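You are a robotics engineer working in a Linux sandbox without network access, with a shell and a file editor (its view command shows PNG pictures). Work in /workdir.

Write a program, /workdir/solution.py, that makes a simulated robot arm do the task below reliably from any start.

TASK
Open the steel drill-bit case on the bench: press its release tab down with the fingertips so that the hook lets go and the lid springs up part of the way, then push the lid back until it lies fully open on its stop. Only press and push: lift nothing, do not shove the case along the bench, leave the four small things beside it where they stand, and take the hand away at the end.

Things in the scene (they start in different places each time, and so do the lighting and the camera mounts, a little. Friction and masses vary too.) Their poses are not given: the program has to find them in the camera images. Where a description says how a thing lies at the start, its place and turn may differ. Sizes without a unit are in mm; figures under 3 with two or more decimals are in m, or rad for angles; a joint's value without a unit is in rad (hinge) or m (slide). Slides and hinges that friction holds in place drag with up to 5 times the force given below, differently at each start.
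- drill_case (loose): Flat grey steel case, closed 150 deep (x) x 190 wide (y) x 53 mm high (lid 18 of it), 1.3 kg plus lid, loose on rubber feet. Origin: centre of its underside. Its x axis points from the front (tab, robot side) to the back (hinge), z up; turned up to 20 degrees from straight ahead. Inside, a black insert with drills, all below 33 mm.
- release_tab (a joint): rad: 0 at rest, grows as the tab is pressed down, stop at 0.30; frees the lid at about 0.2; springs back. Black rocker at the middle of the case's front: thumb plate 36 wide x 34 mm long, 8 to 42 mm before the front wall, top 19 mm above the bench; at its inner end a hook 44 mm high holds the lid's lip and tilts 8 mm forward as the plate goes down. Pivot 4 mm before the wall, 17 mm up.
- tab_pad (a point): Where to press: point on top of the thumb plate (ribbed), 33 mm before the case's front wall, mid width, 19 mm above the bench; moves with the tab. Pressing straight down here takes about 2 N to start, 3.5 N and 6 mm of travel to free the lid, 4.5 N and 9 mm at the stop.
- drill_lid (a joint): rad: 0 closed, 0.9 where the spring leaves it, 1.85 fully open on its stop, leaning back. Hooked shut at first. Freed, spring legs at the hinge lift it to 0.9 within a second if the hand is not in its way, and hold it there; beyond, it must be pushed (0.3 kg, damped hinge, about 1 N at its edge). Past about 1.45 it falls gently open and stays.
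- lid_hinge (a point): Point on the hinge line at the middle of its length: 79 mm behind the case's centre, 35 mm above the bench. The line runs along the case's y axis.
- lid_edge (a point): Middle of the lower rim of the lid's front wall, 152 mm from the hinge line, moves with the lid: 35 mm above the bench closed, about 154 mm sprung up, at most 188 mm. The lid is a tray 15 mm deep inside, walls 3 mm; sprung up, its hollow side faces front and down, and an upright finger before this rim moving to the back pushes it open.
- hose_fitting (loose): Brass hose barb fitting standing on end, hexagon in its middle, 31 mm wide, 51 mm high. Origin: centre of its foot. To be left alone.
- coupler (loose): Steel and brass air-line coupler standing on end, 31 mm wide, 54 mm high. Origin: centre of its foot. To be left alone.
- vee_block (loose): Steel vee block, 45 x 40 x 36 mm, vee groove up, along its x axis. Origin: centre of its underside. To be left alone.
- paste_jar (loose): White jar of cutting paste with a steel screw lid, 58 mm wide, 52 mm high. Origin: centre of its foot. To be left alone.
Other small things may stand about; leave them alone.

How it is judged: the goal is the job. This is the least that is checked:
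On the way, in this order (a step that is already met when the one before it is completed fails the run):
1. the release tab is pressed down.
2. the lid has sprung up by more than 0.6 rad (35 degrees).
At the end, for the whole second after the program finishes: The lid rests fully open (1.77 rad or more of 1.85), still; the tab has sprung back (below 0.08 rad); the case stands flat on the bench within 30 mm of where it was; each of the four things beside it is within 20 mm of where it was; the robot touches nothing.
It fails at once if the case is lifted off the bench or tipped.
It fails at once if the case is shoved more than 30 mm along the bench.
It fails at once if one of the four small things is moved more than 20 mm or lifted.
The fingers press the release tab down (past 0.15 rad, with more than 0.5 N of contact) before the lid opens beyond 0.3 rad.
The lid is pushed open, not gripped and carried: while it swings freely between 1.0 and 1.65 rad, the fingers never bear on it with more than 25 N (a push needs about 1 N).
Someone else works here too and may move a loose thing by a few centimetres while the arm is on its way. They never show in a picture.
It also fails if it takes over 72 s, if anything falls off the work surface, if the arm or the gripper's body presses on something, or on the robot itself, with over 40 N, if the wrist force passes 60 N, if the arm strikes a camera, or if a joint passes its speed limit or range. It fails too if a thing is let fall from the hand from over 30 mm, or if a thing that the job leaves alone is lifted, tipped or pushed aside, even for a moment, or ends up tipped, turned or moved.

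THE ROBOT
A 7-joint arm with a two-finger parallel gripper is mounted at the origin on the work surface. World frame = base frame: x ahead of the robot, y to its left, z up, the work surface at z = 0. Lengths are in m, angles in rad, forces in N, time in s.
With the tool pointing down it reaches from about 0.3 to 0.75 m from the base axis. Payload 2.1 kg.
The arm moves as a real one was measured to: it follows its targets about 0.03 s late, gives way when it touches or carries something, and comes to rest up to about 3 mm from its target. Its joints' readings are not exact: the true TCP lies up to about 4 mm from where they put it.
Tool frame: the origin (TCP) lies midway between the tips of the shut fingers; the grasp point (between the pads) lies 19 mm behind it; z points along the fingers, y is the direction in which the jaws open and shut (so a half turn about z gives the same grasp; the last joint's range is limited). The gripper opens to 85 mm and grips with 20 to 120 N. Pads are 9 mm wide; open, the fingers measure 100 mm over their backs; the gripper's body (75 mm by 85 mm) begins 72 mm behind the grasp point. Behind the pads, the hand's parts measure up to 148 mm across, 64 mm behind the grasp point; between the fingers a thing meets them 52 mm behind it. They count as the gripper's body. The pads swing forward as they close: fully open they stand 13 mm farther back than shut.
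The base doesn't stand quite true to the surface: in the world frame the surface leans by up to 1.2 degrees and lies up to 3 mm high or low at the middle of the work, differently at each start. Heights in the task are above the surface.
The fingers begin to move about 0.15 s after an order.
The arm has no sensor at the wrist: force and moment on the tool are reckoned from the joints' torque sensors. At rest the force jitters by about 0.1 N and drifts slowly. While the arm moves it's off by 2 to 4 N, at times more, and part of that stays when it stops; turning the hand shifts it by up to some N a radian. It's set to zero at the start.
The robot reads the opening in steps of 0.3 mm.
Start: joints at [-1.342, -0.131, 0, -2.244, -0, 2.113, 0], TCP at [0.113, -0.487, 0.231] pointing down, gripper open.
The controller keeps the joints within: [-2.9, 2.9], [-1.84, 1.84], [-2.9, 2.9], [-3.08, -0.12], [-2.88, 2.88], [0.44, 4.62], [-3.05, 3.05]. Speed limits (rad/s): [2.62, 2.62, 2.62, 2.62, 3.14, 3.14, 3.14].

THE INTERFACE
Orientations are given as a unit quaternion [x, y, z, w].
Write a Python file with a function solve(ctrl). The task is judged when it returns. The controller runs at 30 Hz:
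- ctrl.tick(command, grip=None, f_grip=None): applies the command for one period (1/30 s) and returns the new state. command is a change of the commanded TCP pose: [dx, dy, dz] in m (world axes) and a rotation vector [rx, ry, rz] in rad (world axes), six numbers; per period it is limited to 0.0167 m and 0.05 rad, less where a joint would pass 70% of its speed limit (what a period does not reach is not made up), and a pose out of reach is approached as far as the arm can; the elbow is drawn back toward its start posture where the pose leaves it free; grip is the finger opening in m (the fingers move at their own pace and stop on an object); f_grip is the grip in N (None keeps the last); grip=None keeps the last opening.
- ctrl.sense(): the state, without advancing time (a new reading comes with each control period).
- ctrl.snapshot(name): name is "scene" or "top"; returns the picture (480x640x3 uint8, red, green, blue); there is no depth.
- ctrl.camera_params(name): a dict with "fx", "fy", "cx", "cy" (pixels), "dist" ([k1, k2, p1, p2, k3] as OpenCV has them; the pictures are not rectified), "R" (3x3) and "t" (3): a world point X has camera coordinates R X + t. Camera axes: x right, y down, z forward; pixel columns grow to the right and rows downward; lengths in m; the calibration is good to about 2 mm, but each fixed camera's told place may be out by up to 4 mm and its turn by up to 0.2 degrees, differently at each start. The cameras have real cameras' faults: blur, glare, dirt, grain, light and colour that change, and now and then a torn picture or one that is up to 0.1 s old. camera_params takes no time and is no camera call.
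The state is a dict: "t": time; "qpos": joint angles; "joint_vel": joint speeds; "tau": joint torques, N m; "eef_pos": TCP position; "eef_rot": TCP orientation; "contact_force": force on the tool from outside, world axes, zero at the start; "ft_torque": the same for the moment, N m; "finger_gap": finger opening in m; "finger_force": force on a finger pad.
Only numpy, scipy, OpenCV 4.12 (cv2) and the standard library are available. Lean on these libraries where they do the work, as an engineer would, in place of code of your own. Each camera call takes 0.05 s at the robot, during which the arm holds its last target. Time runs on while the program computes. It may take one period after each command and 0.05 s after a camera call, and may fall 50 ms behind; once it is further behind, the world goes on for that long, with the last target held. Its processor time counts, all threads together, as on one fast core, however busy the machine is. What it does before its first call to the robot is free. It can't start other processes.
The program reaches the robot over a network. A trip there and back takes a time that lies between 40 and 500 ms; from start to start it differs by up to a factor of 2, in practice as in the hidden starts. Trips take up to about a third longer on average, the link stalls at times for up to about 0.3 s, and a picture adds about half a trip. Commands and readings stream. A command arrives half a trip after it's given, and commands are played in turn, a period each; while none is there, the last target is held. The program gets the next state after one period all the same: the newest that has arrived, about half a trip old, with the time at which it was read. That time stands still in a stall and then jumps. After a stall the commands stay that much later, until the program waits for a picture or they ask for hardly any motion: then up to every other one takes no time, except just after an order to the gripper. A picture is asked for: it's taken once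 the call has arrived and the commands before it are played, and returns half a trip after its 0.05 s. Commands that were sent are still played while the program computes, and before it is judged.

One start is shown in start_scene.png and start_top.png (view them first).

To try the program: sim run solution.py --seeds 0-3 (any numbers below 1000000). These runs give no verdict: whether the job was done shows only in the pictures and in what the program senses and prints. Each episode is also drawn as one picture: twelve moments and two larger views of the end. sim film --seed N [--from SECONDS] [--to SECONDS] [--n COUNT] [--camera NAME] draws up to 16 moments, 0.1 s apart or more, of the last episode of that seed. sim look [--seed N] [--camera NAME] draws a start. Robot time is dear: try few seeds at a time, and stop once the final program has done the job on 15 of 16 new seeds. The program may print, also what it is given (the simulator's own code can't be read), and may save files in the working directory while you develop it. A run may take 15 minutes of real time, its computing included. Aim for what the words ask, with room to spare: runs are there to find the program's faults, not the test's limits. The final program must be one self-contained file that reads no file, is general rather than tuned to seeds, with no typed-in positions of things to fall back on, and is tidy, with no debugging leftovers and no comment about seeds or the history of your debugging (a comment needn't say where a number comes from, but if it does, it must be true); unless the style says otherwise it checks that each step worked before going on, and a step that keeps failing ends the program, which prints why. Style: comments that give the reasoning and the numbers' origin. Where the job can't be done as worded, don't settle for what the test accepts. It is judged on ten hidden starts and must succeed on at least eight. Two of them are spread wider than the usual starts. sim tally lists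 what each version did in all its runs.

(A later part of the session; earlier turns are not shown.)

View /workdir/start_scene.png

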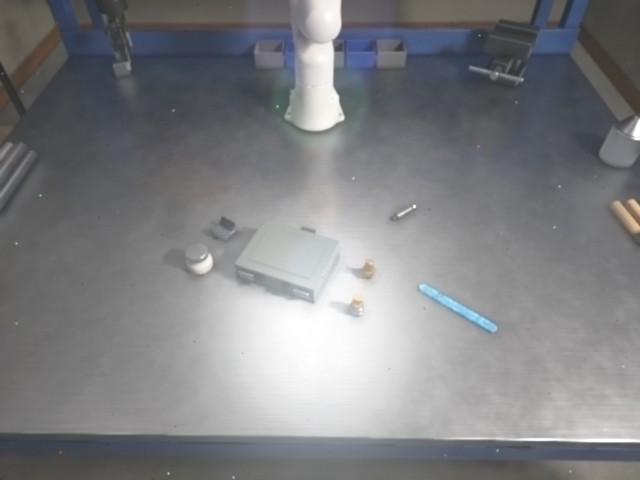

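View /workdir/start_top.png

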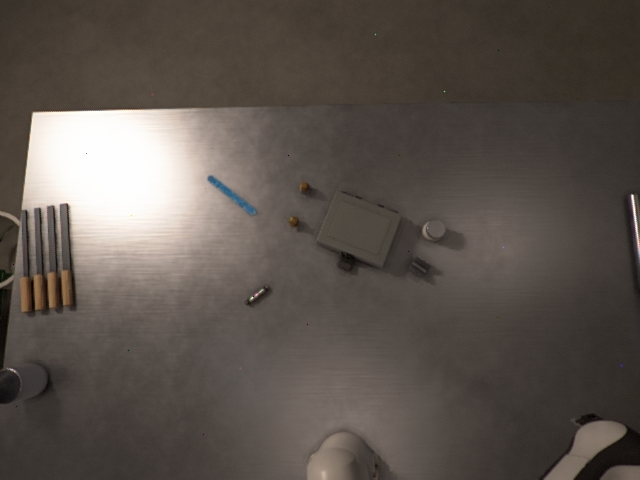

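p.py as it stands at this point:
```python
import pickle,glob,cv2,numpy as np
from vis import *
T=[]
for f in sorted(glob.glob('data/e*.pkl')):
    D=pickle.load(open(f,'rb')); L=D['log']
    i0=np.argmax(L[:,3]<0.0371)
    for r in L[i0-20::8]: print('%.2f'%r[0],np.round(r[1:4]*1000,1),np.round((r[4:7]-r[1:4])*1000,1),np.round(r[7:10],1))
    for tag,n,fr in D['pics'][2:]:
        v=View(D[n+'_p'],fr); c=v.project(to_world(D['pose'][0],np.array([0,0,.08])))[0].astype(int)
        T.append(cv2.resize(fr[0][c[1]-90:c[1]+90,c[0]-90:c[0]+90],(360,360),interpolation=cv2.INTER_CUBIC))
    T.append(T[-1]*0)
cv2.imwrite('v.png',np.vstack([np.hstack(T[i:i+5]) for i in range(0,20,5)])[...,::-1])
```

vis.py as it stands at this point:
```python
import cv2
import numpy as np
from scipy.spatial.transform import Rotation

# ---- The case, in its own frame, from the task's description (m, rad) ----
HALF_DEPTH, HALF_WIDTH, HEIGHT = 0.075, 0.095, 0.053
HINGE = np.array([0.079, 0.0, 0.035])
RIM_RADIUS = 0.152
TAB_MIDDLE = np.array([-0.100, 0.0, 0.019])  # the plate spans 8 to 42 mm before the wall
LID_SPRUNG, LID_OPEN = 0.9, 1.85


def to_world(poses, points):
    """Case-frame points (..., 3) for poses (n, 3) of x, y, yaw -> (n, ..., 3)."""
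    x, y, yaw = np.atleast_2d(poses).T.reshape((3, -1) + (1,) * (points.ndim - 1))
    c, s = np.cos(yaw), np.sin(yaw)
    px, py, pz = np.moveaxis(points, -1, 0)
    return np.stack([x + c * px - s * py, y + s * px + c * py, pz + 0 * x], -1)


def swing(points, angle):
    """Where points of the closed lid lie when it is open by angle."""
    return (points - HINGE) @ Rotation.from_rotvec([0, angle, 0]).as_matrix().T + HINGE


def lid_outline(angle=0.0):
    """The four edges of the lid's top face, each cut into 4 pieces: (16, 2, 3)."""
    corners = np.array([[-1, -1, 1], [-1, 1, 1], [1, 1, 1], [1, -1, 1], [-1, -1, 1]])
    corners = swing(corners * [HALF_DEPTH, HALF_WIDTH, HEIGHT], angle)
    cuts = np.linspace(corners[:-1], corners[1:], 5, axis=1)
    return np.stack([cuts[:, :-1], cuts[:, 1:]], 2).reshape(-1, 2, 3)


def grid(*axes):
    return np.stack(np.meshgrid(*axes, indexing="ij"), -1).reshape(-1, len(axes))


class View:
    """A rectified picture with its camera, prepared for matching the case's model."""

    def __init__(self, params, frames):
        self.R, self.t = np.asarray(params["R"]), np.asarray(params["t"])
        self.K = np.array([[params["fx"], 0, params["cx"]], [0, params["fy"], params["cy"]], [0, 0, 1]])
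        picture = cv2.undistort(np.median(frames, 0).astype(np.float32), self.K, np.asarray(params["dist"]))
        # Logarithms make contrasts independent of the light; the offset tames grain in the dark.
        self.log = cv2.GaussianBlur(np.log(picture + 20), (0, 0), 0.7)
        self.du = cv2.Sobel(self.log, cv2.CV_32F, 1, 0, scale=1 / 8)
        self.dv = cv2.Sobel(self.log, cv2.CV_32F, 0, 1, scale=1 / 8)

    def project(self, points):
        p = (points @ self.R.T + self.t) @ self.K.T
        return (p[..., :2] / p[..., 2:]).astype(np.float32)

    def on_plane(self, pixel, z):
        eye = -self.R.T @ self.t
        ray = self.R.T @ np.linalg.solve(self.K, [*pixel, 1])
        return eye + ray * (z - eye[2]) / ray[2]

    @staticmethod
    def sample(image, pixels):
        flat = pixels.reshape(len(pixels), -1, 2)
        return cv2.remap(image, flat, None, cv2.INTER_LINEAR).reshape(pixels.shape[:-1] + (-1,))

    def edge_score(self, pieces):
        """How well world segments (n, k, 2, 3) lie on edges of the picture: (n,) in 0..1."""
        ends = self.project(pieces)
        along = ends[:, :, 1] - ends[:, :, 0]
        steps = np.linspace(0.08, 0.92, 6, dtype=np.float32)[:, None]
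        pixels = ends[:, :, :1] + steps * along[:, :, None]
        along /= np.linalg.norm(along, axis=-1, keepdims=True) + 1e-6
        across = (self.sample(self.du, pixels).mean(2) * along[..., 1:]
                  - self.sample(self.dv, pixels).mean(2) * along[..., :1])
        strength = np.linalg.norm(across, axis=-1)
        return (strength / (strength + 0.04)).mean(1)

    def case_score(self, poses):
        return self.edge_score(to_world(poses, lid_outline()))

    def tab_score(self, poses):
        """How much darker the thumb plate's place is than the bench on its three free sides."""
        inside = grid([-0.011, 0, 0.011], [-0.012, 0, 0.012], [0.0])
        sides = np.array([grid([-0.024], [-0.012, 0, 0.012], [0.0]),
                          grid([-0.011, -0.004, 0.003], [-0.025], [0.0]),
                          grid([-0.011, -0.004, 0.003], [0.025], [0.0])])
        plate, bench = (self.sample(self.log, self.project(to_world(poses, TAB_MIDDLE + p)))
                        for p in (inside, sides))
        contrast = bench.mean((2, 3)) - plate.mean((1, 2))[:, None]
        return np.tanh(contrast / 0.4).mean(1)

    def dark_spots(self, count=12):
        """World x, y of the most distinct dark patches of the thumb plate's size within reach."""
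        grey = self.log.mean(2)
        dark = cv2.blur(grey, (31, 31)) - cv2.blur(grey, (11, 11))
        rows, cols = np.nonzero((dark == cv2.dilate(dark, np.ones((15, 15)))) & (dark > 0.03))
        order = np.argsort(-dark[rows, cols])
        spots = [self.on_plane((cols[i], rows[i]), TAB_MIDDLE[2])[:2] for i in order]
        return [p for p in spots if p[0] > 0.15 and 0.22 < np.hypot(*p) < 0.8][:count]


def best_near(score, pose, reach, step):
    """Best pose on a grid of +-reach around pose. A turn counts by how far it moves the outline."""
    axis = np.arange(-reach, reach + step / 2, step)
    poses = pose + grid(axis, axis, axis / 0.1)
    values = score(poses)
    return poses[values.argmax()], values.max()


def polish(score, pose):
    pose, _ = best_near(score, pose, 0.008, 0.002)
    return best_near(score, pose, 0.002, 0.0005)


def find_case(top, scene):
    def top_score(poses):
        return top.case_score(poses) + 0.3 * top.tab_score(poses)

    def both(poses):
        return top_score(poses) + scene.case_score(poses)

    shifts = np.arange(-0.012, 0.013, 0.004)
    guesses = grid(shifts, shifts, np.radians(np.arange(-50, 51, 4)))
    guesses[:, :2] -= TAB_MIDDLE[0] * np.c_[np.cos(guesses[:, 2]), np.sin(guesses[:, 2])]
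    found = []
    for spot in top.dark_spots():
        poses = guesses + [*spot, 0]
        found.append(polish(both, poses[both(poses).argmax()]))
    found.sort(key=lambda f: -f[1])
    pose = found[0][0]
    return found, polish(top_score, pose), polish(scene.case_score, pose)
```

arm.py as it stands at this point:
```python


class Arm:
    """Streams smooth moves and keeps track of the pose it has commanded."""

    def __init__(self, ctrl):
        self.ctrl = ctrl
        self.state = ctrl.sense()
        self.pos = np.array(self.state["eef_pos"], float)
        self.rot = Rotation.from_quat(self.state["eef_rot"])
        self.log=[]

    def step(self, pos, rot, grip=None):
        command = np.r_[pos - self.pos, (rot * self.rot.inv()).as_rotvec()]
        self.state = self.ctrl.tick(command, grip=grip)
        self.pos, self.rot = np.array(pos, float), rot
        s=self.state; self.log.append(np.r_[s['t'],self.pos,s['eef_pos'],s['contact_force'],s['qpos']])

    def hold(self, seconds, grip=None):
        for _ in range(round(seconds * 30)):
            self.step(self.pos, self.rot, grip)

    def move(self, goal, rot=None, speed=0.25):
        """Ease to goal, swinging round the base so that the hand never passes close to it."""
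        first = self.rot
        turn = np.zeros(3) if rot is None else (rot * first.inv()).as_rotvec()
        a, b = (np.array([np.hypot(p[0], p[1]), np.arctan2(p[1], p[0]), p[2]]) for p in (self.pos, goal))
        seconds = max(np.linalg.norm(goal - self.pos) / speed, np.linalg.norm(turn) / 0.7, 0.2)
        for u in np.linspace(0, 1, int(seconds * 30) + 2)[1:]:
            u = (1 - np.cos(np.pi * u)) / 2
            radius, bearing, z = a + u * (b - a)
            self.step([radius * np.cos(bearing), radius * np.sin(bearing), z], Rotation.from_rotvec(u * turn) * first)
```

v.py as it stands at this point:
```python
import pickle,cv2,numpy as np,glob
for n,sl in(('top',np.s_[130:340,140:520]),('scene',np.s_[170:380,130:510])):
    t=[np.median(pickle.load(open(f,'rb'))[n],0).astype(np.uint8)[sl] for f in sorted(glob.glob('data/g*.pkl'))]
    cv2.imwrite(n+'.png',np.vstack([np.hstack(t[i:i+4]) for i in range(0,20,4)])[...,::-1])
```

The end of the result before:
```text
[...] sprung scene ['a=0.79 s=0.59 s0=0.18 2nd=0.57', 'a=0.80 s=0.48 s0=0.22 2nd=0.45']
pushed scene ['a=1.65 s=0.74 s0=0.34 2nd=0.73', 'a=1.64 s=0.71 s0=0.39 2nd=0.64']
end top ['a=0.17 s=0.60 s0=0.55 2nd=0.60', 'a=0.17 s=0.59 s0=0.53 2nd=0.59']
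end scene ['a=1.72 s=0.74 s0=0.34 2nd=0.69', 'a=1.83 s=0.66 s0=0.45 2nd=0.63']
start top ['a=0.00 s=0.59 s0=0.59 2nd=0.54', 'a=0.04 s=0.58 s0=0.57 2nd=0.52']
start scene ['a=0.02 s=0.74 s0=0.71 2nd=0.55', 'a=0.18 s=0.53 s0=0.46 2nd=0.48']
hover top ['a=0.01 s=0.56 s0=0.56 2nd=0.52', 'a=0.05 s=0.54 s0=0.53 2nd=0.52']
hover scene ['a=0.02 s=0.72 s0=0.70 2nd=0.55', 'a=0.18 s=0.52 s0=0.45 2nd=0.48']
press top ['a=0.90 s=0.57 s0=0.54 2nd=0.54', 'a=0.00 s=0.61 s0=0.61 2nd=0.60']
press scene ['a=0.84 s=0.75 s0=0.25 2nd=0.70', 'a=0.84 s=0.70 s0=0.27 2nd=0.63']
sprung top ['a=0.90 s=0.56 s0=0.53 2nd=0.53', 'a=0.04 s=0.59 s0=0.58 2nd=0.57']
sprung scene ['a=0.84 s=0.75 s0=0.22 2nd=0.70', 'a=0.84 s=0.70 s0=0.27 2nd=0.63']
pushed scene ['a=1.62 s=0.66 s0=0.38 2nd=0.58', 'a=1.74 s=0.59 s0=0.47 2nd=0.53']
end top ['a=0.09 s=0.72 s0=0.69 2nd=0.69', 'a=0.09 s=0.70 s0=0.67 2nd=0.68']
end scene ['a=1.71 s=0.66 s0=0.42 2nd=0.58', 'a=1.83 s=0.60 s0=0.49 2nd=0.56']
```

```bash
cd /workdir; cat > k2.py <<'E'
import numpy as np,pickle,glob
from vis import *
T=[]
for f in sorted(glob.glob('data/e*.pkl')):
    D=pickle.load(open(f,'rb'))
    for tag,n,fr in D['pics']:
        if (tag,n) not in(('sprung','scene'),('end','scene'),('end','top')): continue
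        v=View(D[n+'_p'],fr); p=D['pose'][1 if n=='top' else 2]
        O=lid_outline(); rim=np.vstack([O[:8],O[12:]]); rim[...,2]=.035
        c=v.project(to_world(p,np.array([0.06,0,.1])))[0].astype(int)
        im=(np.exp(v.log)-20)[c[1]-70:c[1]+70,c[0]-70:c[0]+70]; im=np.clip(im*130/im.mean(),0,255).astype(np.uint8)
        im=cv2.resize(im,None,fx=4,fy=4,interpolation=cv2.INTER_CUBIC)
        for M,col in((O,(255,0,0)),(rim,(0,255,0))):
          for q in v.project(to_world(p,swing(M.reshape(-1,3),.9 if tag=='sprung' else 1.85)))[0]: cv2.circle(im,tuple((((q-c+70)*4+1.5)*16).astype(int)),24,col,-1,cv2.LINE_AA,4)
        T.append(im)
        if tag=='end':
            A=np.arange(1.5,2.1,.03)
            print(n,np.round(v.edge_score(np.array([to_world(p,swing(np.vstack([O[:4],rim[:4]]),a))[0] for a in A])),2))
print(A)
cv2.imwrite('v.png',np.vstack([np.hstack(T[:3]),np.hstack(T[3:])])[...,::-1])
E
python3 k2.py
```

View /workdir/v.png

```text
top [0.21 0.21 0.15 0.3  0.25 0.36 0.21 0.52 0.54 0.42 0.23 0.53 0.54 0.36
 0.17 0.21 0.2  0.18 0.13 0.08 0.09]
scene [0.45 0.45 0.58 0.58 0.42 0.38 0.52 0.65 0.51 0.27 0.58 0.84 0.67 0.33
 0.5  0.55 0.45 0.19 0.27 0.17 0.18]
top [0.31 0.33 0.25 0.19 0.29 0.33 0.43 0.51 0.49 0.39 0.39 0.69 0.67 0.41
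 0.15 0.29 0.28 0.18 0.11 0.09 0.09]
scene [0.23 0.3  0.37 0.31 0.26 0.27 0.28 0.57 0.5  0.3  0.25 0.52 0.52 0.28
 0.22 0.25 0.31 0.28 0.31 0.36 0.39]
[1.5  1.53 1.56 1.59 1.62 1.65 1.68 1.71 1.74 1.77 1.8  1.83 1.86 1.89
 1.92 1.95 1.98 2.01 2.04 2.07 2.1 ]
```

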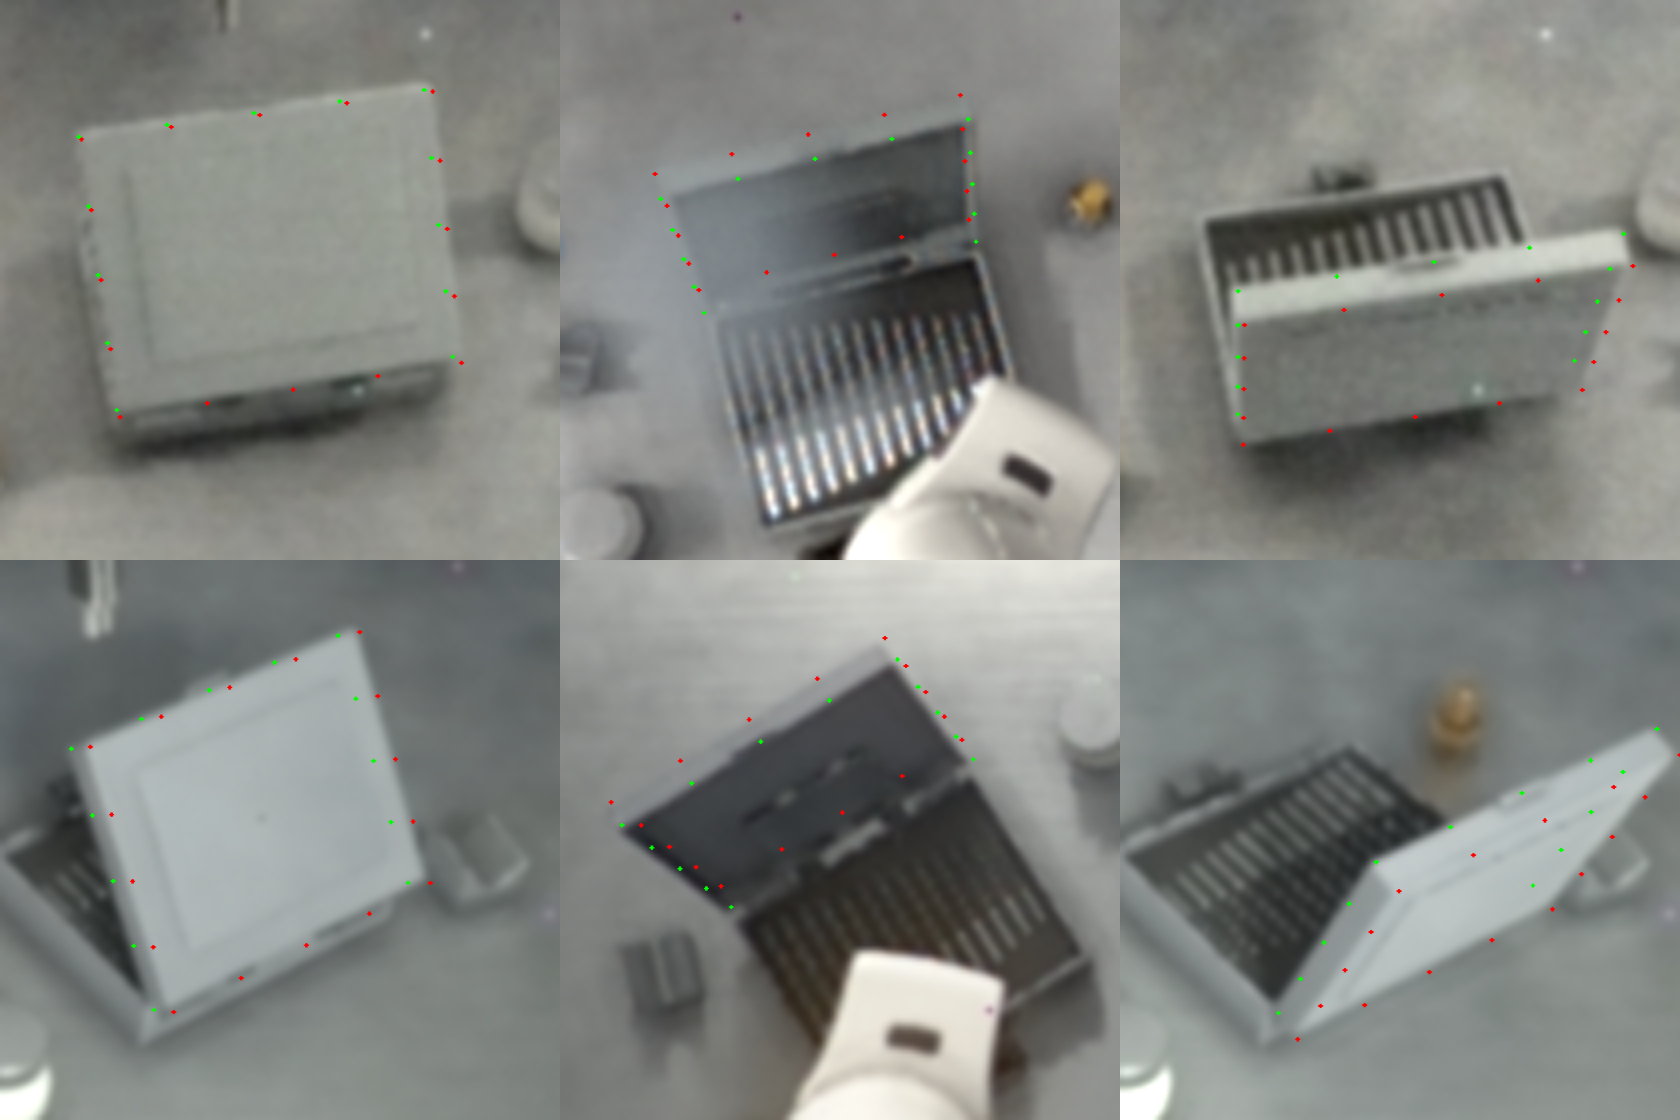

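```bash
cd /workdir; cat > solution.py <<'E'
"""Open the drill-bit case: press its release tab, then push the sprung lid onto its stop.

The case is found by fitting the outline of its lid to both cameras' pictures. The shut
fingers then serve as one stiff finger. The forces of the job (1 to 4.5 N) are no larger
than the arm's force error, so the cameras tell whether a step worked and the force only
guards against pressing too hard. Units: m, rad, N, s.
"""
import cv2
import numpy as np
from scipy.spatial.transform import Rotation

# The case in its own frame (x from tab to hinge), from the task's description.
HALF_DEPTH, HALF_WIDTH, HEIGHT = 0.075, 0.095, 0.053
HINGE = np.array([0.079, 0.0, 0.035])
RIM = HINGE - [0.152, 0.0, 0.0]              # middle of the closed lid's front rim
TAB_MIDDLE = np.array([-0.100, 0.0, 0.019])  # the plate spans 8 to 42 mm before the wall
LID_SPRUNG = 0.85                            # nominally 0.9; the pictures show 0.8 to 0.9
LID_STOP, LID_OPEN_ENOUGH = 1.85, 1.77

# The tips aim 30 mm before the wall: 12 mm from the plate's end and as far from the tilted
# hook, against errors of up to 4 mm each in the camera's place, its turn and the TCP.
# Further tries go to either side of that.
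PRESS_X = (-0.105, -0.099, -0.111)
HOVER_Z = 0.085        # above the closed case and every small thing (54 mm at most)
TRAVEL_Z = 0.23        # the start height; above the lid at its highest (188 mm)
# Bench height (3 mm), its lean (1.2 degrees over 0.3 m: 6 mm) and the TCP (4 mm) leave the
# plate's height uncertain by 13 mm. Start 6 mm above the highest it can be, and give up at
# the lowest that its 9 mm of travel can end.
PRESS_FROM_Z, PRESS_TO_Z = 0.038, -0.003
# The tab meets its stop at 4.5 N; about 20 N would tip the 1.6 kg case over its front feet.
PRESS_LIMIT = 7.0
BUMP_FORCE = 10.0      # well above the 2 to 4 N of force error while the arm moves
OVERLAP = 0.025        # the tips reach this far below the lid's rim: twice the height's error
# The lid falls open by itself from 1.45; 10 mm of error at its rim is 0.07 rad. Further tries
# follow it nearer to the stop.
PUSH_TO = (1.63, 1.75, 1.82)

MIN_FOUND = 1.1        # summed match of both cameras: measured 1.25 up on the case, 1.06 down off it
MIN_TRACKED = 0.45     # match of the scene camera alone: measured 0.55 up on the case
LAST_PRESS_AT, LAST_PUSH_AT = 42.0, 58.0  # later tries could not finish the job within 72 s


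class Failure(Exception):
    """A step cannot be done; the text says why."""


# ---------------------------------------------------------------- geometry

def grid(*axes):
    return np.stack(np.meshgrid(*axes, indexing="ij"), -1).reshape(-1, len(axes))


def to_world(poses, points):
    """Case-frame points (..., 3) for n poses (x, y, yaw) -> world points (n, ..., 3)."""
    x, y, yaw = np.atleast_2d(poses).T.reshape((3, -1) + (1,) * (points.ndim - 1))
    c, s = np.cos(yaw), np.sin(yaw)
    px, py, pz = np.moveaxis(points, -1, 0)
    return np.stack([x + c * px - s * py, y + s * px + c * py, pz + np.zeros_like(x)], -1)


def swing(points, angle):
    """Where points of the closed lid lie once it is open by angle."""
    return (points - HINGE) @ Rotation.from_rotvec([0, angle, 0]).as_matrix().T + HINGE


def lid_outline(angle, z=HEIGHT):
    """The lid's outline at closed height z as segments (16, 2, 3), the front edge's 4 first.

    Edges are cut in four because the contrast may change its sign along one.
    """
    corners = np.array([[-1, -1, 1], [-1, 1, 1], [1, 1, 1], [1, -1, 1], [-1, -1, 1]])
    corners = swing(corners * [HALF_DEPTH, HALF_WIDTH, z], angle)
    cuts = np.linspace(corners[:-1], corners[1:], 5, axis=1)
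    return np.stack([cuts[:, :-1], cuts[:, 1:]], 2).reshape(-1, 2, 3)


# ---------------------------------------------------------------- seeing

class View:
    """A rectified picture with its camera, prepared for matching the case's model."""

    def __init__(self, ctrl, name, frames=3):
        params = ctrl.camera_params(name)
        self.R, self.t = np.asarray(params["R"]), np.asarray(params["t"])
        self.K = np.array([[params["fx"], 0, params["cx"]], [0, params["fy"], params["cy"]], [0, 0, 1]])
        # The median of three drops a torn frame and some of the grain.
        picture = np.median([ctrl.snapshot(name) for _ in range(frames)], 0).astype(np.float32)
        picture = cv2.undistort(picture, self.K, np.asarray(params["dist"]))
        # Logarithms make contrasts independent of the light; the offset tames grain in the dark.
        self.log = cv2.GaussianBlur(np.log(picture + 20), (0, 0), 0.7)
        self.du = cv2.Sobel(self.log, cv2.CV_32F, 1, 0, scale=1 / 8)
        self.dv = cv2.Sobel(self.log, cv2.CV_32F, 0, 1, scale=1 / 8)

    def project(self, points):
        p = (points @ self.R.T + self.t) @ self.K.T
        return (p[..., :2] / p[..., 2:]).astype(np.float32)

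    def on_plane(self, pixel, z):
        eye = -self.R.T @ self.t
        ray = self.R.T @ np.linalg.solve(self.K, [*pixel, 1])
        return eye + ray * (z - eye[2]) / ray[2]

    @staticmethod
    def sample(image, pixels):
        flat = pixels.reshape(len(pixels), -1, 2)
        return cv2.remap(image, flat, None, cv2.INTER_LINEAR).reshape(pixels.shape[:-1] + (-1,))

    def edge_score(self, poses, segments):
        """For each pose, how well the case-frame segments lie on edges of the picture (0 to 1)."""
        ends = self.project(to_world(poses, segments))
        along = ends[:, :, 1] - ends[:, :, 0]
        steps = np.linspace(0.08, 0.92, 6, dtype=np.float32)[:, None]
        pixels = ends[:, :, :1] + steps * along[:, :, None]
        along /= np.linalg.norm(along, axis=-1, keepdims=True) + 1e-6
        # Averaging the signed colour gradient along a segment cancels the bench's texture.
        across = (self.sample(self.du, pixels).mean(2) * along[..., 1:]
                  - self.sample(self.dv, pixels).mean(2) * along[..., :1])
        strength = np.linalg.norm(across, axis=-1)
        # Saturation lets four faint edges, grey on grey, outweigh one strong shadow.
        return (strength / (strength + 0.04)).mean(1)

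    def lid_score(self, poses, angle=0.0):
        return self.edge_score(poses, lid_outline(angle))

    def tab_score(self, poses):
        """How much darker the thumb plate's place is than the bench on its three free sides."""
        inside = grid([-0.011, 0, 0.011], [-0.012, 0, 0.012], [0.0])
        sides = np.array([grid([-0.024], [-0.012, 0, 0.012], [0.0]),
                          grid([-0.011, -0.004, 0.003], [-0.025], [0.0]),
                          grid([-0.011, -0.004, 0.003], [0.025], [0.0])])
        plate, bench = (self.sample(self.log, self.project(to_world(poses, TAB_MIDDLE + p)))
                        for p in (inside, sides))
        contrast = bench.mean((2, 3)) - plate.mean((1, 2))[:, None]
        return np.tanh(contrast / 0.4).mean(1)

    def dark_spots(self, count=12):
        """World x, y of the most distinct dark patches within the arm's reach."""
        grey = self.log.mean(2)
        # The thumb plate is about 13 pixels wide in the top picture.
        dark = cv2.blur(grey, (31, 31)) - cv2.blur(grey, (11, 11))
        rows, cols = np.nonzero((dark == cv2.dilate(dark, np.ones((15, 15)))) & (dark > 0.03))
        order = np.argsort(-dark[rows, cols])
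        spots = [self.on_plane((cols[i], rows[i]), TAB_MIDDLE[2])[:2] for i in order]
        return [p for p in spots if p[0] > 0.15 and 0.22 < np.hypot(*p) < 0.8][:count]


def best_near(score, pose, reach, step):
    """Best pose and its score on a grid round pose; a turn counts as its arc at 0.1 m."""
    axis = np.arange(-reach, reach + step / 2, step)
    poses = pose + grid(axis, axis, axis[np.abs(axis) < 0.03] / 0.1)
    values = score(poses)
    return poses[values.argmax()], values.max()


def polish(score, pose):
    pose, _ = best_near(score, pose, 0.008, 0.002)
    return best_near(score, pose, 0.002, 0.0005)


class Case:
    """The case's pose (x, y, yaw): found with both cameras, then followed with the scene camera.

    The scene camera looks from behind the case, so the arm never hides the lid from it. Each
    camera's own estimate is kept too, which takes its calibration error out of later looks.
    """

    def __init__(self, ctrl):
        self.ctrl = ctrl
        for _ in range(3):
            if self.find():
                return
        raise Failure("the closed case is not to be seen on the bench")

    def find(self):
        top, scene = View(self.ctrl, "top"), View(self.ctrl, "scene")

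        def top_score(poses):
            return top.lid_score(poses) + 0.3 * top.tab_score(poses)

        def both(poses):
            return top_score(poses) + scene.lid_score(poses)

        # Take each dark spot for the tab and try the case behind it at every likely turn.
        shifts = np.arange(-0.012, 0.013, 0.004)
        guesses = grid(shifts, shifts, np.radians(np.arange(-52, 53, 4)))
        guesses[:, :2] -= TAB_MIDDLE[0] * np.c_[np.cos(guesses[:, 2]), np.sin(guesses[:, 2])]
        fits = []
        for spot in top.dark_spots():
            poses = guesses + [*spot, 0]
            fits.append(polish(both, poses[both(poses).argmax()]))
        if not fits:
            return False
        pose, _ = max(fits, key=lambda fit: fit[1])
        in_top, top_match = polish(top_score, pose)
        in_scene, self.match = polish(scene.lid_score, pose)
        # The scene camera's slanted view turns an error of height into one of x: trust its x less.
        self.pose = in_top + (in_scene - in_top) * [0.25, 0.45, 0.5]
        self.bias = {"top": in_top - self.pose, "scene": in_scene - self.pose}
        return top_match + self.match > MIN_FOUND

    def point(self, local):
        return to_world(self.pose, np.asarray(local, float))[0]

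    def track(self, angles):
        """Find the case again, moved by up to 72 mm. Returns which of the lid's angles fits best."""
        for _ in range(2):
            scene = View(self.ctrl, "scene")
            fits = []
            for angle in angles:
                def score(poses):
                    return scene.lid_score(poses + self.bias["scene"], angle)
                fits.append((*polish(score, best_near(score, self.pose, 0.072, 0.004)[0]), angle))
            pose, match, angle = max(fits, key=lambda fit: fit[1])
            if match > MIN_TRACKED:
                self.pose, self.match = pose, match
                return angle
        raise Failure("lost sight of the case")

    def unchanged(self):
        """Whether the closed lid is still where it was tracked; a rising one loses most of its match.

        A poor picture could be a torn one, so it takes two in a row to say no.
        """
        pose = self.pose + self.bias["scene"]
        return any(View(self.ctrl, "scene", 1).lid_score(pose)[0] > 0.6 * self.match for _ in range(2))

    def lid_angle(self):
        """The raised lid's angle, from the two edges of its front wall in both cameras."""
        angles = np.arange(0.6, 2.05, 0.01)
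        total = np.zeros(len(angles))
        for name, bias in self.bias.items():
            view = View(self.ctrl, name, 2)
            for i, angle in enumerate(angles):
                outer, rim = (view.edge_score(self.pose + bias, lid_outline(angle, z)[:4])[0]
                              for z in (HEIGHT, HINGE[2]))
                # The product needs both edges, so that one is not taken for the other. The whole
                # outline tells the lid from other parallel edges, such as the lower half's.
                total[i] += np.sqrt(outer * rim) + 0.5 * view.lid_score(self.pose + bias, angle)[0]
        return angles[total.argmax()]


# ---------------------------------------------------------------- moving

class Arm:
    """Streams smooth moves and keeps track of the pose it has commanded."""

    def __init__(self, ctrl):
        self.ctrl = ctrl
        self.adopt_reading()

    def adopt_reading(self):
        """Call at rest and out of contact: the next move then makes up for any following error."""
        state = self.ctrl.sense()
        self.pos = np.array(state["eef_pos"], float)
        self.rot = Rotation.from_quat(state["eef_rot"])

    def force(self):
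        return np.array(self.ctrl.sense()["contact_force"], float)

    def hold(self, seconds):
        for _ in range(round(seconds * 30)):
            self.ctrl.tick(np.zeros(6))

    def follow(self, path, seconds, rot=None, guarded=False):
        """Ease along path(0..1) while turning to rot. Guarded, it stops at a bump and returns False."""
        first, force = self.rot, self.force()
        turn = np.zeros(3) if rot is None else (rot * first.inv()).as_rotvec()
        seconds = max(seconds, np.linalg.norm(turn) / 0.7, 0.15)
        for u in np.linspace(0, 1, int(seconds * 30) + 2)[1:]:
            u = (1 - np.cos(np.pi * u)) / 2
            pos, now = path(u), Rotation.from_rotvec(u * turn) * first
            self.ctrl.tick(np.r_[pos - self.pos, (now * self.rot.inv()).as_rotvec()])
            self.pos, self.rot = pos, now
            if guarded and np.linalg.norm(self.force() - force) > BUMP_FORCE:
                return False
        return True

    def move(self, goal, speed, rot=None, guarded=False):
        """Go to goal at a mean speed, swinging round the base so as never to pass close to it."""
        a, b = (np.array([np.hypot(p[0], p[1]), np.arctan2(p[1], p[0]), p[2]]) for p in (self.pos, goal))

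        def path(u):
            radius, bearing, z = a + u * (b - a)
            return np.array([radius * np.cos(bearing), radius * np.sin(bearing), z])

        return self.follow(path, np.linalg.norm(goal - self.pos) / speed, rot, guarded)


def hand_tilt(case):
    """Leaning the hand back takes its body out of the rising lid's way (20 mm at 0.22 rad).

    Near the base that would fold the elbow (joint 4) onto its limit, so it leans less there.
    """
    return np.interp(np.hypot(*case.point([PRESS_X[0], 0, 0])[:2]), [0.32, 0.40], [0.06, 0.22])


def hand_rotation(case):
    """Fingers down and leaning, the jaws' axis parallel to the hinge."""
    return Rotation.from_euler("xyz", [np.pi, -hand_tilt(case), case.pose[2]])


# ---------------------------------------------------------------- the job

def shut_fingers(ctrl, arm):
    ctrl.tick(np.zeros(6), grip=0.0, f_grip=30)
    for _ in range(15):
        arm.hold(0.2)
        if ctrl.sense()["finger_gap"] < 0.003:
            return
    raise Failure("the fingers do not shut")


def hover(arm, case, x, angles):
    """Wait above the tab and look again, since the case may have been moved. Returns the lid's state."""
    arm.move(case.point([x, 0, HOVER_Z]), 0.1, hand_rotation(case))
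    arm.hold(0.4)
    angle = case.track(angles)
    arm.adopt_reading()
    return angle


def press_tab(arm, case, x):
    """Step down on the tab until the lid rises, the force grows too high or the travel is used up.

    The stop is stiff (about 5 N/mm measured) and readings come up to half a second late, so each
    step waits for a picture, which is taken only once the step has been played.
    """
    arm.move(case.point([x, 0, HOVER_Z]), 0.08, hand_rotation(case))
    if not arm.move(case.point([x, 0, PRESS_FROM_Z]), 0.04, guarded=True):
        return
    arm.hold(0.5)
    rest, touching = None, False
    while case.unchanged() and arm.pos[2] > PRESS_TO_Z:
        rest = arm.force()[2] if rest is None else rest
        load = arm.force()[2] - rest
        if load > PRESS_LIMIT:
            return
        # The tab starts to give at 2 N. From there, steps are half of the 3 mm that lie between
        # freeing the lid and meeting the stop.
        touching = touching or load > 1.5
        arm.move(arm.pos - [0, 0, 0.0015 if touching else 0.003], 0.015)
        arm.hold(0.2)


def release_lid(ctrl, arm, case):
    arm.move(case.point([PRESS_X[0], 0, TRAVEL_Z]), 0.25, hand_rotation(case))
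    hover(arm, case, PRESS_X[0], [0.0])
    for x in PRESS_X:
        if ctrl.sense()["t"] > LAST_PRESS_AT:
            break
        press_tab(arm, case, x)
        if hover(arm, case, x, [0.0, LID_SPRUNG]) == LID_SPRUNG:
            return
        print("The lid is still shut after a press.")
    raise Failure("pressing the tab does not free the lid")


def push_lid(arm, case, last):
    """Carry the finger's side along the arc of the lid's rim, then draw back and up."""
    tilt = hand_tilt(case)
    # From the point of contact to the TCP: down the finger, and back by half of the 9 mm pad.
    offset = OVERLAP * np.array([np.sin(tilt), 0, -np.cos(tilt)]) - [0.0045, 0, 0]
    first = LID_SPRUNG - 0.25  # over 20 mm short of the rim

    def arc(u):
        return case.point(swing(RIM, first + u * (last - first)) + offset)

    arm.move(arc(0), 0.08, hand_rotation(case))
    # A mean 0.25 rad/s keeps the hinge's damping low and lets the lid go gently.
    if not arm.follow(arc, (last - first) / 0.25, guarded=True):
        print("The push met more force than the lid needs and was cut short.")
    # Straight back first: rising next to the rim could catch it.
    arm.move(arm.pos + case.point([-0.05, 0, 0]) - case.point([0, 0, 0]), 0.08)
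    arm.move(case.point([-0.13, 0, TRAVEL_Z + 0.05]), 0.15)
    arm.hold(0.5)


def open_lid(ctrl, arm, case):
    for last in PUSH_TO:
        push_lid(arm, case, last)
        angle = case.lid_angle()
        if angle < LID_OPEN_ENOUGH:
            # Before pushing again, rule out a poor picture and a case that has been moved.
            case.track([LID_SPRUNG, LID_STOP])
            angle = case.lid_angle()
        if angle >= LID_OPEN_ENOUGH:
            return angle
        print(f"The lid stands at {angle:.2f} rad after a push.")
        if ctrl.sense()["t"] > LAST_PUSH_AT:
            break
    raise Failure("the lid does not stay on its stop")


def solve(ctrl):
    arm = Arm(ctrl)
    try:
        shut_fingers(ctrl, arm)
        case = Case(ctrl)
        release_lid(ctrl, arm, case)
        angle = open_lid(ctrl, arm, case)
        print(f"Done: the lid lies open at {angle:.2f} rad.")
    except Failure as why:
        print(f"Stopped: {why}.")
        arm.move(np.r_[arm.pos[:2], max(arm.pos[2], TRAVEL_Z)], 0.1)
E
cat > off.py <<'E'
import pickle,glob,time,numpy as np,cv2
import solution as S
cv2.setNumThreads(1)
class C:
    def __init__(s,d): s.d=d; s.i=0
    def camera_params(s,n): return s.d[n+'_p']
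    def snapshot(s,n): s.i+=1; return s.d[n][s.i%len(s.d[n])]
rng=np.random.default_rng(0)
if __name__=='__main__':
  for f in sorted(glob.glob('data/g*.pkl')):
    c=C(pickle.load(open(f,'rb'))); k=S.Case(c); p=k.pose.copy()
    k.pose=p+rng.uniform(-1,1,3)*[.05,.05,.2]; t=time.time(); a=k.track([0,.85]); t=time.time()-t
    v=S.View(c,'scene'); sc=lambda P:v.lid_score(P+k.bias['scene'],.85)
    print(f,a,np.round((k.pose-p)*1000,1),'%.2f'%k.match,'wrong %.2f'%S.polish(sc,S.best_near(sc,p,.072,.004)[0])[1],k.unchanged(),'%.1fs'%t)
  for f in sorted(glob.glob('data/e*.pkl')):
    D=pickle.load(open(f,'rb'))
    def use(tag):
        for t,n,fr in D['pics']:
            if t==tag: D[n]=fr
    use('start'); k=S.Case(C(D)); p=k.pose
    for tag in('hover','sprung'):
        use(tag); print(tag,k.unchanged(),k.track([0,.85]),k.match,(k.pose-p)*1000)
    print(k.lid_angle()); use('end'); print(k.lid_angle()); k.pose=p;print(k.lid_angle(), k.track([.85,1.85]),k.match,(k.pose-p)*1000,k.lid_angle())
E
python3 off.py
```

```text
data/g000.pkl 0 [  0.2   1.5 -28.6] 0.71 wrong 0.63 True 1.3s
data/g001.pkl 0 [-0.3 -0.2  0.1] 0.80 wrong 0.54 True 1.1s
data/g002.pkl 0 [ 0.2 -0.1  2.4] 0.72 wrong 0.53 True 1.3s
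data/g003.pkl 0 [-2.5 -0.4  6.1] 0.77 wrong 0.61 True 1.5s
data/g00815.pkl 0 [0.2 0.4 1.9] 0.77 wrong 0.56 True 1.4s
data/g06830.pkl 0 [ 0.1 -0.2  1.6] 0.71 wrong 0.61 True 1.4s
data/g34253.pkl 0 [-0.  -0.2  1.3] 0.80 wrong 0.55 True 1.4s
data/g37853.pkl 0 [ 0.4  0.1 -1.1] 0.70 wrong 0.54 True 1.5s
data/g39880.pkl 0 [0.5 0.4 3.9] 0.61 wrong 0.52 True 1.5s
data/g43802.pkl 0 [-0.4  0.1  0.2] 0.57 wrong 0.45 True 1.2s
data/g45656.pkl 0 [ 0.3 -0.1 -1. ] 0.73 wrong 0.49 True 1.3s
data/g49088.pkl 0 [ 0.1  0.  -0.9] 0.65 wrong 0.48 True 1.3s
data/g49869.pkl 0 [40.1 -4.6 18.6] 0.54 wrong 0.48 True 1.2s
data/g57460.pkl 0 [ 0.3  0.2 -1.3] 0.74 wrong 0.59 True 1.3s
data/g59110.pkl 0 [-0.1  0.3 -3.4] 0.71 wrong 0.59 True 1.3s
data/g61416.pkl 0 [ 0.  -0.3 -0.7] 0.62 wrong 0.41 True 1.3s
data/g71611.pkl 0 [ 0.4  0.3 -0.2] 0.77 wrong 0.55 True 1.4s
data/g71704.pkl 0 [-0.1 -0.4  3.4] 0.77 wrong 0.61 True 1.3s
data/g94018.pkl 0 [0.1 0.  0.1] 0.83 wrong 0.66 True 1.3s
data/g95659.pkl 0 [0.1 0.1 0.8] 0.58 wrong 0.39 True 1.3s
hover True 0 0.7703115 [-2.5000000e+00  6.9388939e-14 -5.0000000e+00]
sprung False 0.85 0.6855782 [-4.00000000e+00  5.00000000e-01  1.38777878e-12]
0.8200000000000002
1.8600000000000012
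1.8400000000000012 1.85 0.75878334 [ 0.5 -3.5  5. ] 1.8400000000000012
hover True 0 0.70000994 [ 5.00000000e-01 -5.00000000e-01  6.66133815e-13]
sprung False 0.85 0.8002988 [ -3.5   0.5 -20. ]
0.9000000000000002
1.8800000000000012
1.870000000000001 1.85 0.68053585 [ -19.5    7.  -120. ] 1.8800000000000012
```

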